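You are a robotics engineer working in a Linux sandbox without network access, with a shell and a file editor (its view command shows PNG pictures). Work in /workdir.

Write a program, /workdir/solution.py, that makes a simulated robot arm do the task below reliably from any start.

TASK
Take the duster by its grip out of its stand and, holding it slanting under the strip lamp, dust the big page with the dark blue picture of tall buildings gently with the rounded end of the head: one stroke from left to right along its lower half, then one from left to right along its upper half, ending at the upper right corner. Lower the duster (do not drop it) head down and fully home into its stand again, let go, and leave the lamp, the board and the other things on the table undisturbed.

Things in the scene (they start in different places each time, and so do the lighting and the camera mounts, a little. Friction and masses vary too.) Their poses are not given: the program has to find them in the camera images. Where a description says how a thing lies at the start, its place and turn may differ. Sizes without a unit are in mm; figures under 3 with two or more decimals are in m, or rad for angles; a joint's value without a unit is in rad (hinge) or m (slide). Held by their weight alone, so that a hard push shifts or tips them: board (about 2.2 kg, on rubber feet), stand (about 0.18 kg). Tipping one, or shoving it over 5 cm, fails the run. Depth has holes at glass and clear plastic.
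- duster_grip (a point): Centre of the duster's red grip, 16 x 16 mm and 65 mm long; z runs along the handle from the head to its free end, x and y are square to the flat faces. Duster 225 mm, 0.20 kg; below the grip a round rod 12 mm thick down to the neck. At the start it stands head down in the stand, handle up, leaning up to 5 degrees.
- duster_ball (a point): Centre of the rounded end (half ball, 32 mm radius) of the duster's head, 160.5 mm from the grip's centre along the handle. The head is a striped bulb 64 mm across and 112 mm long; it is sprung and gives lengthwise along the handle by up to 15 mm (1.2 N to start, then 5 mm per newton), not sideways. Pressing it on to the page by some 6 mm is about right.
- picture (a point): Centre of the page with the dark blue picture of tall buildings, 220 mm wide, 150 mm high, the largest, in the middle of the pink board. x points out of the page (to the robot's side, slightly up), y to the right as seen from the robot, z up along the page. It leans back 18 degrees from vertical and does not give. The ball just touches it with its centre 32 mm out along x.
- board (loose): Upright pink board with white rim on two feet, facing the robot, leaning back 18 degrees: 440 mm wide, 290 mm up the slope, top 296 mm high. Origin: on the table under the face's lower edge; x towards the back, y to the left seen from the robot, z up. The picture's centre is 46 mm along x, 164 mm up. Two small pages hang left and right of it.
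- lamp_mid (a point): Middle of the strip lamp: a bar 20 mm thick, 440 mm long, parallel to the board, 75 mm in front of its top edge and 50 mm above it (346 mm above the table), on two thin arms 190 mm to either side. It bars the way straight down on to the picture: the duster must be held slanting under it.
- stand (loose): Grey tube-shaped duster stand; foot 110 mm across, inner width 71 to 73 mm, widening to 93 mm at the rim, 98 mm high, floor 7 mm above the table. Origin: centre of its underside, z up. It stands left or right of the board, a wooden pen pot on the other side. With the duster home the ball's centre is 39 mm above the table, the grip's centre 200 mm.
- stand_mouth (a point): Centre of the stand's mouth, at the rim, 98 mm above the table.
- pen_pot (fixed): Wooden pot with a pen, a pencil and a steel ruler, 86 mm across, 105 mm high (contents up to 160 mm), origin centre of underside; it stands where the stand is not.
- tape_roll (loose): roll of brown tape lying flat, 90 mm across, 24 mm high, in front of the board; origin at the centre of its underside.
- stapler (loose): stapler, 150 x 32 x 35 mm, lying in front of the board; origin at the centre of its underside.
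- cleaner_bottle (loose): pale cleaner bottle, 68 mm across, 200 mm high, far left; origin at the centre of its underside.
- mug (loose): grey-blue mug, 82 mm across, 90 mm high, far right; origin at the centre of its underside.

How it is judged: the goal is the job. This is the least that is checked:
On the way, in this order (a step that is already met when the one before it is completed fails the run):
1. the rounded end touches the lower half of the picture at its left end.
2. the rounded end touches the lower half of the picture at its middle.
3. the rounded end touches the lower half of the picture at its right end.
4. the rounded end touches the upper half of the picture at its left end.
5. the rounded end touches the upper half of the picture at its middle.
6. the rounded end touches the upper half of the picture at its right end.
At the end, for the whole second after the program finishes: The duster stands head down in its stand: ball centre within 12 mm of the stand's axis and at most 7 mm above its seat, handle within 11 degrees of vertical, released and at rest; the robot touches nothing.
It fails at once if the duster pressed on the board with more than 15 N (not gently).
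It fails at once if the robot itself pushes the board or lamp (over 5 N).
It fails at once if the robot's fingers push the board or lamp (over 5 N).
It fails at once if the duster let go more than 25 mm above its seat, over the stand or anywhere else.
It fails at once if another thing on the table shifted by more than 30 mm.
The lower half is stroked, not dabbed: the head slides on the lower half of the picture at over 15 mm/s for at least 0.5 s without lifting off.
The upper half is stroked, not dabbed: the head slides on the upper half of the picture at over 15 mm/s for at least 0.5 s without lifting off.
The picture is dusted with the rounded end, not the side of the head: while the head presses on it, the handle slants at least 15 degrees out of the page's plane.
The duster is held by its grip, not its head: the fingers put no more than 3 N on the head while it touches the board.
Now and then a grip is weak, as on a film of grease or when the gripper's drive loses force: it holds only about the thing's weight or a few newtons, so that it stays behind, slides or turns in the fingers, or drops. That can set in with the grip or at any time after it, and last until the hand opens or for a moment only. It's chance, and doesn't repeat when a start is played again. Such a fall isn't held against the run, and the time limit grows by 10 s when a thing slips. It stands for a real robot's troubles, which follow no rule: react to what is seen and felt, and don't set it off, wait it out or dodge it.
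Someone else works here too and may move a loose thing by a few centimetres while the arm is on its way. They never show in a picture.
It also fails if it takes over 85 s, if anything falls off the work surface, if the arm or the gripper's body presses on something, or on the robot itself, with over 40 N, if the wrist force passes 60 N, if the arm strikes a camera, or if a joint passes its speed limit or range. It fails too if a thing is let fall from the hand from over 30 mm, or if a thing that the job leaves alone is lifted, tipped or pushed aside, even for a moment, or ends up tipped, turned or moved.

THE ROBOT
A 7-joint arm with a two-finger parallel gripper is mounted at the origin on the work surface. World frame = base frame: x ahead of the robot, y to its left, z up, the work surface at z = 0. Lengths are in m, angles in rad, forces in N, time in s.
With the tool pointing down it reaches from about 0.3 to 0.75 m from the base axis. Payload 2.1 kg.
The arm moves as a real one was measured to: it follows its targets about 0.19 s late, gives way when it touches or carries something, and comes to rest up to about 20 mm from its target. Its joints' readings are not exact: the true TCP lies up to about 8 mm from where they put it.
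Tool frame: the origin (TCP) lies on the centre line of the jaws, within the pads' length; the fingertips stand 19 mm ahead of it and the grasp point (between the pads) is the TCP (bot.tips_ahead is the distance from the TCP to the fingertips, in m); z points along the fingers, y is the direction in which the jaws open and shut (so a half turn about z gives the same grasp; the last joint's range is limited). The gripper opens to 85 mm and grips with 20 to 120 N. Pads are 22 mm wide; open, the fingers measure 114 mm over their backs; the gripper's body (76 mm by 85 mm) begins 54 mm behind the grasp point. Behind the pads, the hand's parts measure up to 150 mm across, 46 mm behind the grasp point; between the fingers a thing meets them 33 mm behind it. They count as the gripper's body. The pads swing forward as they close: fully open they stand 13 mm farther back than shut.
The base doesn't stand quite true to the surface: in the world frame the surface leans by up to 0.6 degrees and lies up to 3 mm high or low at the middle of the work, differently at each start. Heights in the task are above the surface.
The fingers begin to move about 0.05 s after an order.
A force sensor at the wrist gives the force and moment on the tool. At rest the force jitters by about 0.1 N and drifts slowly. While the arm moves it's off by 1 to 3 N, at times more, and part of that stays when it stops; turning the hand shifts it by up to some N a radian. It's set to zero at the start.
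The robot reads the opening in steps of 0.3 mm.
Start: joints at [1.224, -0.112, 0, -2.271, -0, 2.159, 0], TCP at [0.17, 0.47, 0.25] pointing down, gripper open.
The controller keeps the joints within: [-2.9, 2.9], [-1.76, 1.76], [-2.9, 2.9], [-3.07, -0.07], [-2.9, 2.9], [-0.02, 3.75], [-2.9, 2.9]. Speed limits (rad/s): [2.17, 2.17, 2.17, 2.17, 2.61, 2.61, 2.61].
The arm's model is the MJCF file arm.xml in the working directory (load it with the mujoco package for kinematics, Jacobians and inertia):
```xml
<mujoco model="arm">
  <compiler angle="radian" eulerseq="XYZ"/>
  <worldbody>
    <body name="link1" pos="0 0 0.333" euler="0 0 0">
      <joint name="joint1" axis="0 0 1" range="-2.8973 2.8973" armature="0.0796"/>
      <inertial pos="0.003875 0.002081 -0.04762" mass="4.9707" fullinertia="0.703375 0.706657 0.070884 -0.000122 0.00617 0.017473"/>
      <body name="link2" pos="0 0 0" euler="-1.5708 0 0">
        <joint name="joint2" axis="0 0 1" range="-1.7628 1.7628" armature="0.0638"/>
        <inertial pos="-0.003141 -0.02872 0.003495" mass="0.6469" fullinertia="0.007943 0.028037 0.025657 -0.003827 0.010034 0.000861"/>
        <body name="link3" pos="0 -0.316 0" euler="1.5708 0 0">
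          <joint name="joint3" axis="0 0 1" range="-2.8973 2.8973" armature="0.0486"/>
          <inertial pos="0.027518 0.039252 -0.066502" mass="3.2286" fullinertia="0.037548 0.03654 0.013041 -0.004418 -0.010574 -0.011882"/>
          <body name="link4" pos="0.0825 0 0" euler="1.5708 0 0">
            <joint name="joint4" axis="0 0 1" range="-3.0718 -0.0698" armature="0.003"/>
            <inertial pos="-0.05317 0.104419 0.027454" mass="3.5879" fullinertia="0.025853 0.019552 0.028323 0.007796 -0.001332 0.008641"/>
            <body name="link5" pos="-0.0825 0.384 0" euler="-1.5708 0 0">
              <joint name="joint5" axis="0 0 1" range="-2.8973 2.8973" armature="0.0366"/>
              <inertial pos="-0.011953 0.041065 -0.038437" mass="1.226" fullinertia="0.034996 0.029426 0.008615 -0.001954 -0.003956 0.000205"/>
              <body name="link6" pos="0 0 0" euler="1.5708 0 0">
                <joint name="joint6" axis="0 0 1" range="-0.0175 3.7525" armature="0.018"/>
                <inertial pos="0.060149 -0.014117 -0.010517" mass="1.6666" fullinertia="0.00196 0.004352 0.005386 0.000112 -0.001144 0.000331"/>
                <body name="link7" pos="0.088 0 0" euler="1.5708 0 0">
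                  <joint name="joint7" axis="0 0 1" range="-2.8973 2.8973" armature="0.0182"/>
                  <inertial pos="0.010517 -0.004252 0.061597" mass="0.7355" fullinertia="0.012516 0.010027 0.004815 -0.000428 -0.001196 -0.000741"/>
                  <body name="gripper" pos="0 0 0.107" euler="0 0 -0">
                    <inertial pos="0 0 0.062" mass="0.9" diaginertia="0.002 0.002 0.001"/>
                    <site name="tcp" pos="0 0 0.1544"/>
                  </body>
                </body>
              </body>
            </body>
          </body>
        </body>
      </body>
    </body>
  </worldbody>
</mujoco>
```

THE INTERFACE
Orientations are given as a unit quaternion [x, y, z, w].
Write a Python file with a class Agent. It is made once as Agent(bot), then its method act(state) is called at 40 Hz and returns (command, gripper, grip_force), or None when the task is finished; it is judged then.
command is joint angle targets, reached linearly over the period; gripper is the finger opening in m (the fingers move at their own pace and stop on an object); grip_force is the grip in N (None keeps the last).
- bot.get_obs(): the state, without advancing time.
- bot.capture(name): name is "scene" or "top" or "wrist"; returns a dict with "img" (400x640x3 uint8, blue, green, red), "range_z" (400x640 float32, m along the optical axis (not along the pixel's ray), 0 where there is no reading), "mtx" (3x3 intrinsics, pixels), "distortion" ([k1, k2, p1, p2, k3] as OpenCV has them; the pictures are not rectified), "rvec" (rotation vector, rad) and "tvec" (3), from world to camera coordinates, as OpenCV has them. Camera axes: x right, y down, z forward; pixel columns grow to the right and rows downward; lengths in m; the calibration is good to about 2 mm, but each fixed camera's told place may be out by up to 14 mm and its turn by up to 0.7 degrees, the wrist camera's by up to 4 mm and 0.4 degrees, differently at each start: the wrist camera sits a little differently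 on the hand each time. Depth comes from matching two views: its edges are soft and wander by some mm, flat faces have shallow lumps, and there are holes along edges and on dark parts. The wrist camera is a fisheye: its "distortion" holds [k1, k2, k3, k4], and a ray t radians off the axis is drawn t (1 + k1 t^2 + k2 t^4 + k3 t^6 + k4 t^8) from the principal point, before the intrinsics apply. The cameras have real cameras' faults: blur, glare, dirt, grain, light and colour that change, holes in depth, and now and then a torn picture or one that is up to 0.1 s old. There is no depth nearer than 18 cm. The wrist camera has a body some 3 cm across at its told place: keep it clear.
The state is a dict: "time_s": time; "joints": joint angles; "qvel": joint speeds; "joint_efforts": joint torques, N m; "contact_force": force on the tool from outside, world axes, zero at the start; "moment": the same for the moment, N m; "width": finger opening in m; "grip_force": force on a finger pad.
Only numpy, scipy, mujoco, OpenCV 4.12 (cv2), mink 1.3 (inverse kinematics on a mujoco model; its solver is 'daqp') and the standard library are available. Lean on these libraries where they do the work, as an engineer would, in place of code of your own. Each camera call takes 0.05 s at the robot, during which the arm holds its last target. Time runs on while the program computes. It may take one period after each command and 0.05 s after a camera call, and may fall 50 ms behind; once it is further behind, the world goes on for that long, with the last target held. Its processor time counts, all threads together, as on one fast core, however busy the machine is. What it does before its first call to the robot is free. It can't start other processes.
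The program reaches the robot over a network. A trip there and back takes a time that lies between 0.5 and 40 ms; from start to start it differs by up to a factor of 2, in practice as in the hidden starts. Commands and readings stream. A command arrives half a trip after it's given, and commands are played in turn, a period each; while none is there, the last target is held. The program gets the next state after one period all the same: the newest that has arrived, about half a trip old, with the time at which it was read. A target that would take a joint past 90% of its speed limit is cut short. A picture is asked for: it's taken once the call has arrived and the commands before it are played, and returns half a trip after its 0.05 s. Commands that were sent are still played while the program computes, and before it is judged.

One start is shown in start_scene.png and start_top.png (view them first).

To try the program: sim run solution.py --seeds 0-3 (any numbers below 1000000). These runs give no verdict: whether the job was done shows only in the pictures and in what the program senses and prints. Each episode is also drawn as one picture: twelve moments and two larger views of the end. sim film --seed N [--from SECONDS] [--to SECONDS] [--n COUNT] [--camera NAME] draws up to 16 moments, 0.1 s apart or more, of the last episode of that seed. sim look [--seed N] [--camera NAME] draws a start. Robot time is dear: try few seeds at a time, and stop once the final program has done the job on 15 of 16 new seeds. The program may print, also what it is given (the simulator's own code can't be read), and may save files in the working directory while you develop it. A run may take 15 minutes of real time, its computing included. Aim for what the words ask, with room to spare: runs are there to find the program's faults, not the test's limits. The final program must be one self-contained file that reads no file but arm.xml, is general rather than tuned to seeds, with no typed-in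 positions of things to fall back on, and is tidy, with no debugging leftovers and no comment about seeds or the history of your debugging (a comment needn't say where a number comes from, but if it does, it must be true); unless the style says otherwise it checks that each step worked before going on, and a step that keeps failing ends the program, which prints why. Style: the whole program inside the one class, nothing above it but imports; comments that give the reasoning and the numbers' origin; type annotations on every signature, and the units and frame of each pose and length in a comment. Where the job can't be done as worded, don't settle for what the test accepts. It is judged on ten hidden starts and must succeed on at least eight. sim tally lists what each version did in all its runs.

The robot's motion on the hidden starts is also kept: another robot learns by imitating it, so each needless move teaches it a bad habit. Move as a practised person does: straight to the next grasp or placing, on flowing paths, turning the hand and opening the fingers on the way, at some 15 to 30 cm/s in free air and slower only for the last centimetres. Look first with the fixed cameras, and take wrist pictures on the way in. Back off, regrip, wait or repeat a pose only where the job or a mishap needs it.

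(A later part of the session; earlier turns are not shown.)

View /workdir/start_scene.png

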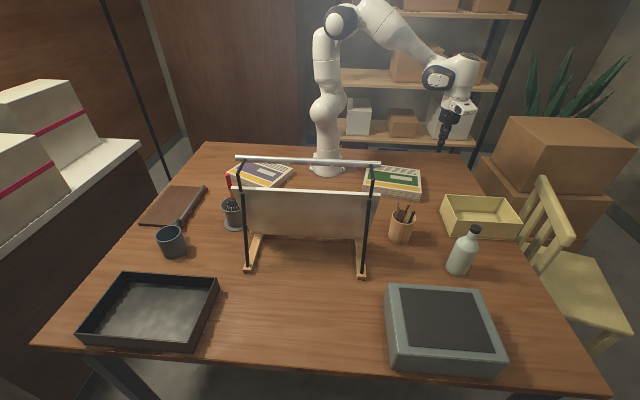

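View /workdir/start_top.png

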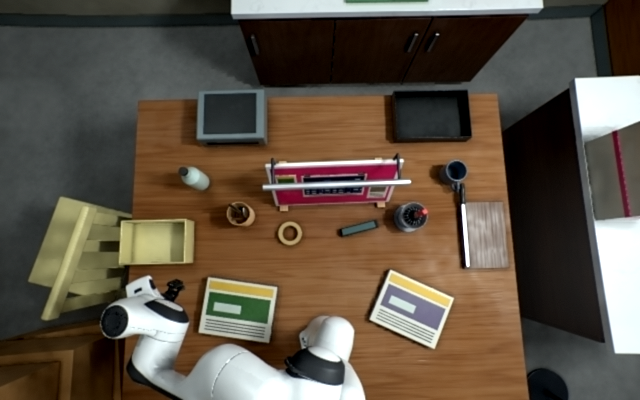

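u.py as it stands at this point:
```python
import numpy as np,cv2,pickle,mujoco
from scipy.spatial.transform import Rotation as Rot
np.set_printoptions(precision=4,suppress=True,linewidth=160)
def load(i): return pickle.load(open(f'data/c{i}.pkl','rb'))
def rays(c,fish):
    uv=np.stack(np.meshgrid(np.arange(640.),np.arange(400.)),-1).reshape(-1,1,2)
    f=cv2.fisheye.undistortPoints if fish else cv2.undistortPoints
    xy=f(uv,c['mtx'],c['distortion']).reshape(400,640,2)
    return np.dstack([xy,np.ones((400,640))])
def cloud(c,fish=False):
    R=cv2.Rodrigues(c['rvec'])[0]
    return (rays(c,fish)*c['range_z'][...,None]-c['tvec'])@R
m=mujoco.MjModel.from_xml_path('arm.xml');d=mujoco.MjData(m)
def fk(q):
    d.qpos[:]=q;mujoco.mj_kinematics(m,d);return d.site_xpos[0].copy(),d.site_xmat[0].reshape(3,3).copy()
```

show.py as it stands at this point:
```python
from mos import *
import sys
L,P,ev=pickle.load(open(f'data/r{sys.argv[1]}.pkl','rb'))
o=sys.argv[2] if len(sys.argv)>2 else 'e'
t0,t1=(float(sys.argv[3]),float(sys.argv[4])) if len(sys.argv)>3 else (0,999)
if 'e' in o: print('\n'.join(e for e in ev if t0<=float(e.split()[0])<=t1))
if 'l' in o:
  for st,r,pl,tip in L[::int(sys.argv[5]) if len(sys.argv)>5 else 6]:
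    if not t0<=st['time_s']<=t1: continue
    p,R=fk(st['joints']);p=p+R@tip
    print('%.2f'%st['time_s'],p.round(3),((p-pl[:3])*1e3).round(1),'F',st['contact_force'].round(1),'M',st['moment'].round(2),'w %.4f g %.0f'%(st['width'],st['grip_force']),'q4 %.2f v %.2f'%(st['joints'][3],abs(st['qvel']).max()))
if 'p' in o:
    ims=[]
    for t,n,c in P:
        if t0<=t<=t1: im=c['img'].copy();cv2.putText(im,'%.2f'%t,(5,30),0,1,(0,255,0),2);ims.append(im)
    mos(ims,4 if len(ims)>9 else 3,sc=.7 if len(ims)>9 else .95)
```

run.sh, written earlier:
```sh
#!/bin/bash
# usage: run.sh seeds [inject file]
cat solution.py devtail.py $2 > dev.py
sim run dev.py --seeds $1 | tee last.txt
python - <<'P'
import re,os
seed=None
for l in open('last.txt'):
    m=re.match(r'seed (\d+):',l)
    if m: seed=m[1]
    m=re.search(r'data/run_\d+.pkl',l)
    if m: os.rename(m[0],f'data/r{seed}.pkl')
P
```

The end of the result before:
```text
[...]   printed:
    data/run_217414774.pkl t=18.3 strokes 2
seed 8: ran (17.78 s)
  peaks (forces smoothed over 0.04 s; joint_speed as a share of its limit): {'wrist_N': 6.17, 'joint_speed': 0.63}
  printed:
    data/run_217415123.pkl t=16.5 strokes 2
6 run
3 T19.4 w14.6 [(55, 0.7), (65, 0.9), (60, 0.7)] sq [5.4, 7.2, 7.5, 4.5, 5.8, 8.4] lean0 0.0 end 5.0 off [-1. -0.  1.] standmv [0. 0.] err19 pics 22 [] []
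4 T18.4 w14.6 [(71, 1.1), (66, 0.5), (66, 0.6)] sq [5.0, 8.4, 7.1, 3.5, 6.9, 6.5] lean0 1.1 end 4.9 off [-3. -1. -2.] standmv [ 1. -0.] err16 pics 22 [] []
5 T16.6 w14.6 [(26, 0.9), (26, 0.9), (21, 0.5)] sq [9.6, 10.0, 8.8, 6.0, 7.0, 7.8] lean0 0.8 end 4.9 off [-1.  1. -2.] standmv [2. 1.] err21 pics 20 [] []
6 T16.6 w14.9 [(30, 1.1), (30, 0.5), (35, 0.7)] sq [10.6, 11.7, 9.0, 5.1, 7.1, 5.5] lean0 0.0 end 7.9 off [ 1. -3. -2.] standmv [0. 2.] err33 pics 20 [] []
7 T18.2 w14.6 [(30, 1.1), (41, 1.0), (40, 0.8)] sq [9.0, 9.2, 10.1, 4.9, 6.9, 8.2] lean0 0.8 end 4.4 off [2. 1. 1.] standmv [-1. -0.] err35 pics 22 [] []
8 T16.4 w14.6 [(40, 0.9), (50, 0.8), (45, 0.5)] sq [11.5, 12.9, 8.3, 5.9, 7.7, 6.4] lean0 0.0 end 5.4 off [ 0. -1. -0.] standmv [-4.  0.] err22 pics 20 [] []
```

```bash
cd /workdir; python - <<'E'
from u import *
for s in (6,7):
    L,P,ev=pickle.load(open(f'data/r{s}.pkl','rb'))
    pl=np.array([l[2][:3] for l in L]);o=[]
    for i,l in enumerate(L[10:-10],10):
        p,R=fk(l[0]['joints']);p=p+R@l[3];seg=np.concatenate([np.linspace(pl[k],pl[k+1],10) for k in range(i-10,i+9)])
        e=np.linalg.norm(seg-p,axis=1).min()
        if e>.006:o.append((round(l[0]['time_s'],2),round(e*1e3)))
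    print(s,o)
E
python show.py 6 l 0 99 5 | cut -c1-75 | head -150
cat > inj_lean.py <<'E'
def _lg(s):
    R=s._axes(s._planned());p=s._planned().copy()
    p[0]+=.006; p[4]+=np.radians(7)
    s._move(p,.03);yield from s._follow();yield from s._wait(.5)
    try: yield from Base._let_go(s)
    except Base.Slipped: pass
    for _ in range(3):
        yield from s._wait(.5);v=yield from s._glance();st=s._find_stand(v,s.stand);s._find_standing(v,st)
Agent._let_go=_lg
E
cp data/r8.pkl data/k8.pkl; ./run.sh 8-8 inj_lean.py; python show.py 8 e 14 99
```

```text
6 [(0.62, 6), (0.65, 7), (0.68, 7), (0.7, 7), (0.72, 7), (0.75, 6), (0.78, 6), (4.78, 9), (4.8, 11), (4.83, 9), (4.85, 7), (4.9, 6), (4.92, 7), (5.03, 9), (5.05, 9), (5.08, 9), (5.1, 10), (5.12, 11), (5.15, 11), (5.17, 10), (5.2, 9), (5.22, 8), (5.25, 6), (14.21, 7), (14.23, 8), (14.26, 8), (14.28, 9), (14.31, 8), (14.33, 8), (14.36, 7), (14.38, 6)]
7 [(0.64, 6), (0.67, 7), (0.69, 7), (0.72, 7), (0.74, 7), (0.77, 7), (0.79, 7), (0.82, 6), (2.16, 7), (2.18, 8), (2.21, 9), (2.23, 9), (4.99, 6), (5.02, 9), (5.14, 31), (5.17, 34), (5.19, 35), (5.22, 34), (5.24, 30), (5.27, 25), (5.29, 20), (5.32, 17), (5.34, 15), (5.37, 14), (5.39, 14), (5.42, 14), (5.44, 14), (5.56, 12), (5.58, 11), (5.61, 11), (5.63, 10), (5.66, 10), (5.68, 9), (5.71, 7), (9.51, 7), (9.53, 7), (9.56, 8), (9.58, 8), (9.61, 8), (9.63, 8), (9.66, 8), (9.68, 8), (9.8, 7), (9.82, 6)]
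0.00 [0.17  0.47  0.248] [0. 0. 0.] F [0. 0. 0.] M [0. 0. 0.] w 0.0855 g 0 
0.28 [0.17  0.47  0.248] [-0. -0. -0.] F [-0.2  0.   0.3] M [-0.01  0.01  0
0.40 [0.171 0.469 0.247] [-0.8  0.5 -1.3] F [-1.6  0.7 -0. ] M [0.1  0.19 0
0.53 [0.187 0.461 0.248] [-0.6  1.8 -4.6] F [-2.5  1.  -0.6] M [0.14 0.22 0
0.65 [0.217 0.445 0.254] [ 2.6  1.1 -6.1] F [ 0.3  0.3 -1.2] M [ 0.01 -0.02
0.78 [0.248 0.426 0.263] [ 4.5 -0.5 -4.9] F [-0.9 -1.7  2.6] M [-0.03 -0.04
0.90 [0.276 0.409 0.274] [ 2.5  0.2 -2.7] F [ 0.7 -0.  -0. ] M [-0.01  0.03
1.02 [0.302 0.394 0.283] [-0.1  1.7 -1.7] F [-0.3  0.8 -0.5] M [0.02 0.03 0
1.15 [0.331 0.376 0.292] [-1.1  1.6 -1.1] F [2.5 0.4 0.9] M [0.01 0.05 0.01
1.27 [0.36  0.358 0.3  ] [-0.6  0.5 -0.7] F [ 1.3 -1.5  0.6] M [-0.03  0.03
1.40 [0.39  0.34  0.309] [ 0.1 -0.3 -0.5] F [-0.2 -0.1 -0.3] M [-0.02  0.02
1.52 [0.42  0.323 0.317] [ 0.3 -0.3 -0.4] F [ 0.5 -1.1  1.5] M [-0.    0.02
1.65 [0.449 0.306 0.325] [ 0.2 -0.1 -0.4] F [-1.2  0.   0.5] M [ 0.01  0.04
1.77 [0.479 0.289 0.334] [ 0.1  0.  -0.2] F [-0.5  0.9 -0.3] M [ 0.    0.05
1.98 [0.52  0.264 0.341] [ 2.  -1.5  0.8] F [ 1.2 -1.   0.4] M [-0.13 -0.14
2.18 [0.526 0.264 0.325] [-0.5  0.1 -0.3] F [-1.3 -0.9 -2.6] M [-0.12  0.29
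2.31 [0.531 0.272 0.316] [-2.7  3.6 -2.2] F [0.4 1.3 0.6] M [0.08 0.02 0.01
2.51 [0.533 0.271 0.297] [-1.9  0.8 -1.3] F [ 0.5 -1.1  1.5] M [-0.05  0.08
2.63 [0.533 0.269 0.283] [-1.5 -1.4 -1.7] F [ 0.  -0.2  0.5] M [-0.04  0.08
2.76 [0.534 0.27  0.271] [-1.2 -0.5 -0.6] F [ 0.1 -0.3 -0.3] M [-0.04  0.05
2.88 [0.534 0.27  0.259] [-1.1  0.8  0.2] F [-0.5 -0.4 -0.5] M [-0.01  0.05
3.01 [0.535 0.27  0.245] [-0.9  1.  -0.2] F [-0.4 -0.  -0.1] M [-0.02  0.05
3.13 [0.535 0.27  0.23 ] [-0.6  0.5 -0.8] F [-0.3  1.   0.4] M [-0.03  0.04
3.26 [0.536 0.269 0.221] [-0.2 -0.1 -1.2] F [ 0.1 -0.1 -0.5] M [-0.03  0.04
3.38 [0.536 0.269 0.219] [-0.   0.  -0.1] F [ 0.2 -0.3  0.2] M [-0.04  0.04
3.51 [0.536 0.27  0.219] [-0.2  0.4 -0.1] F [ 0.2 -0.1 -0.1] M [-0.03  0.04
3.63 [0.536 0.27  0.05 ] [-0.4  0.7 -0.1] F [ 0.1 -0.7  0.5] M [-0.2  -0.06
3.76 [0.536 0.27  0.05 ] [-0.3  0.6 -0. ] F [-0.1 -0.3  0.2] M [-0.02  0.1 
3.88 [0.537 0.271 0.053] [ 0.9  1.3 -0.7] F [ 0.   0.  -3.9] M [-0.02  0.03
4.01 [0.538 0.271 0.067] [  1.5   1.9 -17.4] F [ 0.   0.2 -4.3] M [-0.02  0
4.22 [0.538 0.272 0.113] [2.  2.4 3.5] F [ 0.6  0.7 -1.8] M [ 0.04 -0.08  0
4.34 [0.537 0.271 0.137] [0.9 2.  3.1] F [ 0.6  1.1 -2.1] M [-0.01  0.04  0
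4.47 [0.537 0.27  0.16 ] [0.2 1.5 0.9] F [ 0.1  1.7 -1.8] M [ 0.19  0.09 -0
4.59 [0.542 0.261 0.176] [-0.4  2.1  0.5] F [ 0.2  2.1 -0.5] M [0.31 0.15 0
4.80 [0.575 0.213 0.189] [ 18.7 -18.8   7.5] F [ 4.1 -0.9  1.4] M [-0.19 -0
4.92 [0.575 0.182 0.185] [  1.1 -17.    3.1] F [ 0.7 -1.7 -1.6] M [-0.5   0
5.12 [0.585 0.157 0.176] [ -5.  -10.1  -6.1] F [ 0.3 -0.5 -4.6] M [-0.25  1
5.25 [0.601 0.138 0.177] [-5.   4.5 -6. ] F [-0.6  1.1 -2.8] M [-0.08  1.17
5.38 [0.621 0.108 0.179] [ 0.6  5.3 -4.1] F [ 2.6 -0.3 -2.5] M [-0.25  1.29
5.50 [0.634 0.079 0.177] [ 1.8 -1.5 -5.4] F [ 0.2 -2.8 -1.2] M [-0.5   1.63
5.62 [0.639 0.071 0.17 ] [-0.9 -2.5 -6.7] F [-0.8 -1.7 -2.4] M [-0.39  1.83
5.75 [0.644 0.077 0.164] [-2.3  2.3 -3.9] F [-0.7  0.4 -1.4] M [-0.14  1.65
5.88 [0.651 0.08  0.158] [-2.7  4.8 -1.1] F [ 0.4  0.3 -1.7] M [-0.14  1.64
6.00 [0.657 0.079 0.151] [-2.6  4.7 -0.4] F [-3.7  1.9 -0.8] M [0.4  2.65 0
6.12 [0.659 0.073 0.147] [-2.9  5.3 -0.9] F [-4.7  1.8 -0.7] M [0.51 2.87 0
6.25 [0.659 0.061 0.147] [-2.5  4.6 -1.1] F [-5.1  1.9  0.9] M [0.52 2.93 0
6.46 [0.66  0.04  0.146] [-1.9  2.7 -2.5] F [-5.2  0.8 -0.5] M [0.48 3.01 0
6.58 [0.66  0.03  0.146] [-1.5  3.5 -2.8] F [-5.3  1.4 -0.6] M [0.62 3.07 0
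6.71 [0.659 0.019 0.147] [-1.1  3.5 -2.3] F [-5.3  2.3 -0.4] M [0.63 3.08 0
6.83 [0.659 0.006 0.149] [-0.7  2.4 -1.2] F [-4.9  1.7  0.4] M [0.63 3.1  0
6.96 [ 0.659 -0.006  0.149] [-0.5  1.3 -1.2] F [-5.   1.7  0.8] M [0.63 2.9
7.17 [ 0.659 -0.025  0.149] [-0.8  0.5 -1.3] F [-4.9  1.1  0.1] M [0.65 2.9
7.29 [ 0.658 -0.036  0.149] [-1.1  1.  -1.4] F [-4.8  1.6  0.5] M [0.69 2.9
7.42 [ 0.658 -0.047  0.149] [-1.1  1.3 -1.7] F [-4.7  2.3  0.2] M [0.71 2.9
7.54 [ 0.657 -0.059  0.151] [-1.4  0.6 -1.5] F [-4.5  1.1 -0.7] M [0.67 2.8
7.67 [ 0.656 -0.071  0.152] [-1.6 -0.3 -0.9] F [-4.   1.6 -0.6] M [0.68 2.8
7.79 [ 0.656 -0.083  0.153] [-1.7  6.1  0.4] F [-4.5  1.1 -0.2] M [0.7  2.8
7.99 [ 0.656 -0.1    0.154] [-1.2 -0.5  1.6] F [-4.8  1.3 -0.8] M [0.75 2.8
8.12 [ 0.655 -0.11   0.154] [-1.4  0.2  0.6] F [-3.8  0.6 -0.5] M [0.64 2.5
8.24 [ 0.651 -0.116  0.158] [-2.1 -0.4 -1. ] F [-1.6  0.2 -2.4] M [0.49 2.3
8.37 [ 0.646 -0.117  0.169] [ 0.6 -1.6  1.3] F [-0.5 -1.1 -1.4] M [ 0.26  1
8.49 [ 0.642 -0.113  0.182] [ 3.4 -2.9  3.6] F [ 0.4 -1.6 -1.9] M [ 0.09  1
8.62 [ 0.636 -0.094  0.192] [  7.4 -22.7  -5.8] F [-0.1 -2.4 -2. ] M [ 0.03
8.82 [ 0.625 -0.035  0.213] [1.2 4.5 2.1] F [-1.2 -0.1 -2.6] M [0.1  1.82 0
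9.03 [0.628 0.012 0.23 ] [0.3 1.3 2.3] F [ 0.6  0.5 -0.2] M [0.07 1.62 0.11
9.16 [0.636 0.037 0.236] [-0.1 -2.6 -0.6] F [-0.9 -0.7 -2. ] M [-0.16  1.86
9.28 [0.648 0.061 0.247] [ 1.6 -1.8 -0.5] F [ 0.8  1.2 -2.1] M [0.01 1.5  0
9.41 [0.654 0.07  0.253] [ 2.7 -0.4  1.6] F [ 1.5  0.8 -0.1] M [-0.05  1.28
9.53 [0.656 0.07  0.248] [ 0.4 -1.3  0.9] F [-0.6 -0.5 -0.6] M [-0.21  1.66
9.66 [0.661 0.07  0.239] [-0.7 -1.8 -0.5] F [ 0.6 -0.3 -2.4] M [-0.2   1.65
9.78 [0.667 0.071 0.228] [-0.9 -1.4 -1.9] F [ 0.1 -0.  -1.5] M [-0.19  1.68
9.91 [0.675 0.071 0.221] [ 0.1 -1.  -1.5] F [-2.   1.1 -0.8] M [0.09 1.99 0
10.03 [0.678 0.068 0.218] [ 0.1  1.1 -1. ] F [-3.   1.4 -1.6] M [0.35 2.65 
10.16 [0.678 0.06  0.219] [0.3 4.  0.1] F [-3.4  1.3 -0.4] M [0.36 2.78 0.5
10.37 [0.679 0.041 0.221] [0.8 2.9 0.5] F [-4.7  1.1 -1.2] M [0.35 2.74 0.4
10.49 [0.679 0.029 0.222] [1.  2.4 0. ] F [-4.3  2.2 -0.8] M [0.42 2.73 0.4
10.62 [0.68  0.018 0.222] [ 1.   2.5 -0.6] F [-3.8  0.7 -0.4] M [0.47 2.78 
10.74 [0.68  0.007 0.222] [ 0.8  2.6 -1.4] F [-4.2  1.  -1.3] M [0.51 2.76 
10.87 [ 0.679 -0.005  0.222] [ 0.2  2.3 -2. ] F [-4.1  1.1 -0.4] M [0.52 2.
10.99 [ 0.679 -0.017  0.224] [-0.   8.5 -2.4] F [-4.2  1.4 -0.5] M [0.53 2.
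11.19 [ 0.68  -0.036  0.226] [ 0.2  0.4 -0.9] F [-3.6  0.8 -0.9] M [0.58 2.
11.32 [ 0.68  -0.047  0.227] [ 0.1  1.  -0.6] F [-4.3  1.2 -0.7] M [0.59 2.
11.44 [ 0.679 -0.057  0.229] [-0.1  1.4 -0.2] F [-4.2  1.4 -0.5] M [0.6  2.
11.57 [ 0.679 -0.069  0.231] [-0.4  1.3  0.4] F [-4.   0.9 -0.4] M [0.61 2.
11.69 [ 0.679 -0.08   0.232] [-0.8  1.   1.3] F [-2.3  0.7 -0.9] M [0.61 2.
11.90 [ 0.679 -0.1    0.235] [-1.1 -0.1  2. ] F [-4.   0.2 -0.1] M [0.59 2.
12.03 [ 0.679 -0.111  0.236] [-1.  -0.1  1.5] F [-3.5  0.8 -0.8] M [0.64 2.
12.15 [ 0.677 -0.119  0.238] [-0.8 -0.2  0.6] F [-2.3  0.2 -1.1] M [0.54 2.
12.28 [ 0.672 -0.122  0.244] [-0.4 -1.4 -0.3] F [ 0.6 -1.3 -2.4] M [ 0.28  
12.40 [ 0.666 -0.122  0.256] [ 0.6 -3.2  1.8] F [-0.  -1.1 -0.4] M [ 0.16  
12.53 [ 0.657 -0.111  0.26 ] [-0.  -4.8  2.3] F [-0.2 -1.6 -1.6] M [-0.01  
12.65 [ 0.646 -0.081  0.256] [-0.9 -3.4  0.6] F [-0.2 -1.6 -0.4] M [ 0.09  
12.78 [ 0.636 -0.045  0.248] [-1.   0.  -0.8] F [-0.4 -1.  -1.6] M [0.14 1.
12.90 [ 0.627 -0.012  0.243] [-0.6  0.  -0.6] F [-1.1  0.1 -2.2] M [0.03 1.
13.03 [0.617 0.019 0.238] [-0.1 -2.1  0. ] F [ 0.6 -1.5 -3.3] M [-0.09  1.1
13.15 [0.607 0.05  0.233] [ 0.3 -3.5  0.5] F [ 1.1  0.6 -2.3] M [-0.13  1.0
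13.28 [0.597 0.084 0.227] [ 0.5 -3.1  0.5] F [ 0.1 -2.  -3.1] M [-0.15  0.8
13.40 [0.587 0.118 0.221] [ 0.6 -1.9  0.5] F [-0.1 -0.9 -2.7] M [-0.16  0.7
13.53 [0.577 0.152 0.215] [ 0.6 -0.8  0.5] F [-0.8  1.1 -3.4] M [-0.19  0.5
13.65 [0.567 0.186 0.21 ] [0.5 0.3 0.7] F [ 0.5 -0.4 -3. ] M [-0.17  0.46 -
13.86 [0.55  0.241 0.2  ] [-2.   8.4 -0.4] F [ 0.7 -0.3 -0.6] M [-0.04  0.3
13.98 [0.545 0.267 0.194] [ 4.  -0.3  5.2] F [-0.1  4.3 -2.3] M [0.38 0.13 
14.18 [0.541 0.264 0.18 ] [ 1.6 -4.8  2.1] F [-0.2 -0.3 -0.5] M [-0.13  0.2
14.31 [0.542 0.26  0.169] [ 3.3 -7.7  2.6] F [-0.  -0.6 -1.4] M [-0.23  0.0
14.43 [0.54  0.265 0.157] [ 1.  -3.5  1. ] F [-0.2  0.6 -2.6] M [-0.03  0.0
14.64 [0.538 0.27  0.138] [-1.6  1.4 -0.2] F [ 0.2  0.  -1.6] M [0.02 0.1  
14.77 [0.539 0.269 0.124] [-1.1 -0.2  0.3] F [-0.7  0.1 -1.9] M [-0.02  0.0
14.89 [0.54  0.267 0.109] [ 0.7 -2.1  0.3] F [-0.2 -0.3 -1.8] M [-0.08  0.0
15.02 [0.54  0.267 0.094] [ 1.  -2.2 -0.1] F [-0.7 -0.4 -1.5] M [-0.05  0.0
15.14 [0.539 0.269 0.079] [ 0.4 -1.  -0.3] F [ 0.6  0.6 -1.7] M [-0.02  0.0
15.27 [0.538 0.269 0.065] [ 0.1 -0.3 -0.6] F [ 0.3  0.2 -3.2] M [-0.01  0.0
15.39 [0.539 0.269 0.056] [ 0.4 -0.5 -0.4] F [ 0.3  0.3 -2.8] M [-0.02  0.0
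15.52 [0.539 0.269 0.052] [ 1.  -0.9  0.9] F [ 0.1 -0.6 -1.7] M [-0.04  0.0
15.64 [0.539 0.269 0.049] [ 1.2 -0.9  2.2] F [-0.4 -0.1  0.1] M [-0.12  0.2
15.77 [0.539 0.269 0.049] [ 1.2 -0.8  3.7] F [-0.4 -0.6  0.6] M [-0.17  0.3
15.89 [0.537 0.268 0.219] [ 0.6 -0.6  3.8] F [ 0.1 -0.1  0.1] M [-0.02  0.0
16.02 [0.537 0.268 0.218] [ 0.5 -0.6  3. ] F [-0.1 -0.3  0.2] M [-0.02  0.0
16.14 [0.537 0.268 0.219] [ 1.  -0.4  0.4] F [-0.3 -0.2 -1.1] M [-0.03  0.0
16.27 [0.538 0.269 0.233] [ 2.  -0.  -2.9] F [ 0.7 -0.9 -2.1] M [-0.02  0.0
16.39 [0.538 0.269 0.256] [ 2.4  0.1 -1.6] F [ 0.8 -0.9  0. ] M [-0.01  0.0
16.52 [0.538 0.268 0.28 ] [ 2.1 -0.1  0.9] F [0.4 0.2 1.9] M [-0.01  0.06  
seed 8: ran (20.85 s)
  peaks (forces smoothed over 0.04 s; joint_speed as a share of its limit): {'wrist_N': 6.17, 'joint_speed': 0.63}
  printed:
    data/run_217514291.pkl t=19.5 strokes 2
seed 8 drawn, picture: /workdir/pics/film_20_8.png
1 run
14.43 _check_held 0.0 [-0.0017  0.0011  0.1679] [ 0.0103 -0.0041 -0.9999]
14.43 _find_stand [0.4805 0.2988 0.0032]
14.43 _look_again 0.002075545230048989
15.50 _move [ 0.4874  0.3007  0.0367  0.0041  0.1118 -0.0034] room 0.024
16.88 _move [ 0.5112  0.3142  0.2797  0.004   0.1118 -0.0022] room 0.007
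17.67 _find_stand [0.4892 0.3001 0.0013]
17.67 _find_standing Duster(ball=array([0.4885, 0.3   , 0.0424]), axis=array([0.1023, 0.0507, 0.9935]))
18.29 _find_stand [0.4919 0.301  0.0035]
18.29 _find_standing Duster(ball=array([0.4887, 0.3002, 0.0426]), axis=array([0.1008, 0.0504, 0.9936]))
18.92 _find_stand [0.4917 0.3018 0.0035]
18.92 _find_standing Duster(ball=array([0.4884, 0.3004, 0.0425]), axis=array([0.1057, 0.0453, 0.9934]))
19.53 _find_stand [0.4913 0.3018 0.0045]
19.53 _find_standing Duster(ball=array([0.4887, 0.3001, 0.0424]), axis=array([0.1023, 0.0509, 0.9935]))
```

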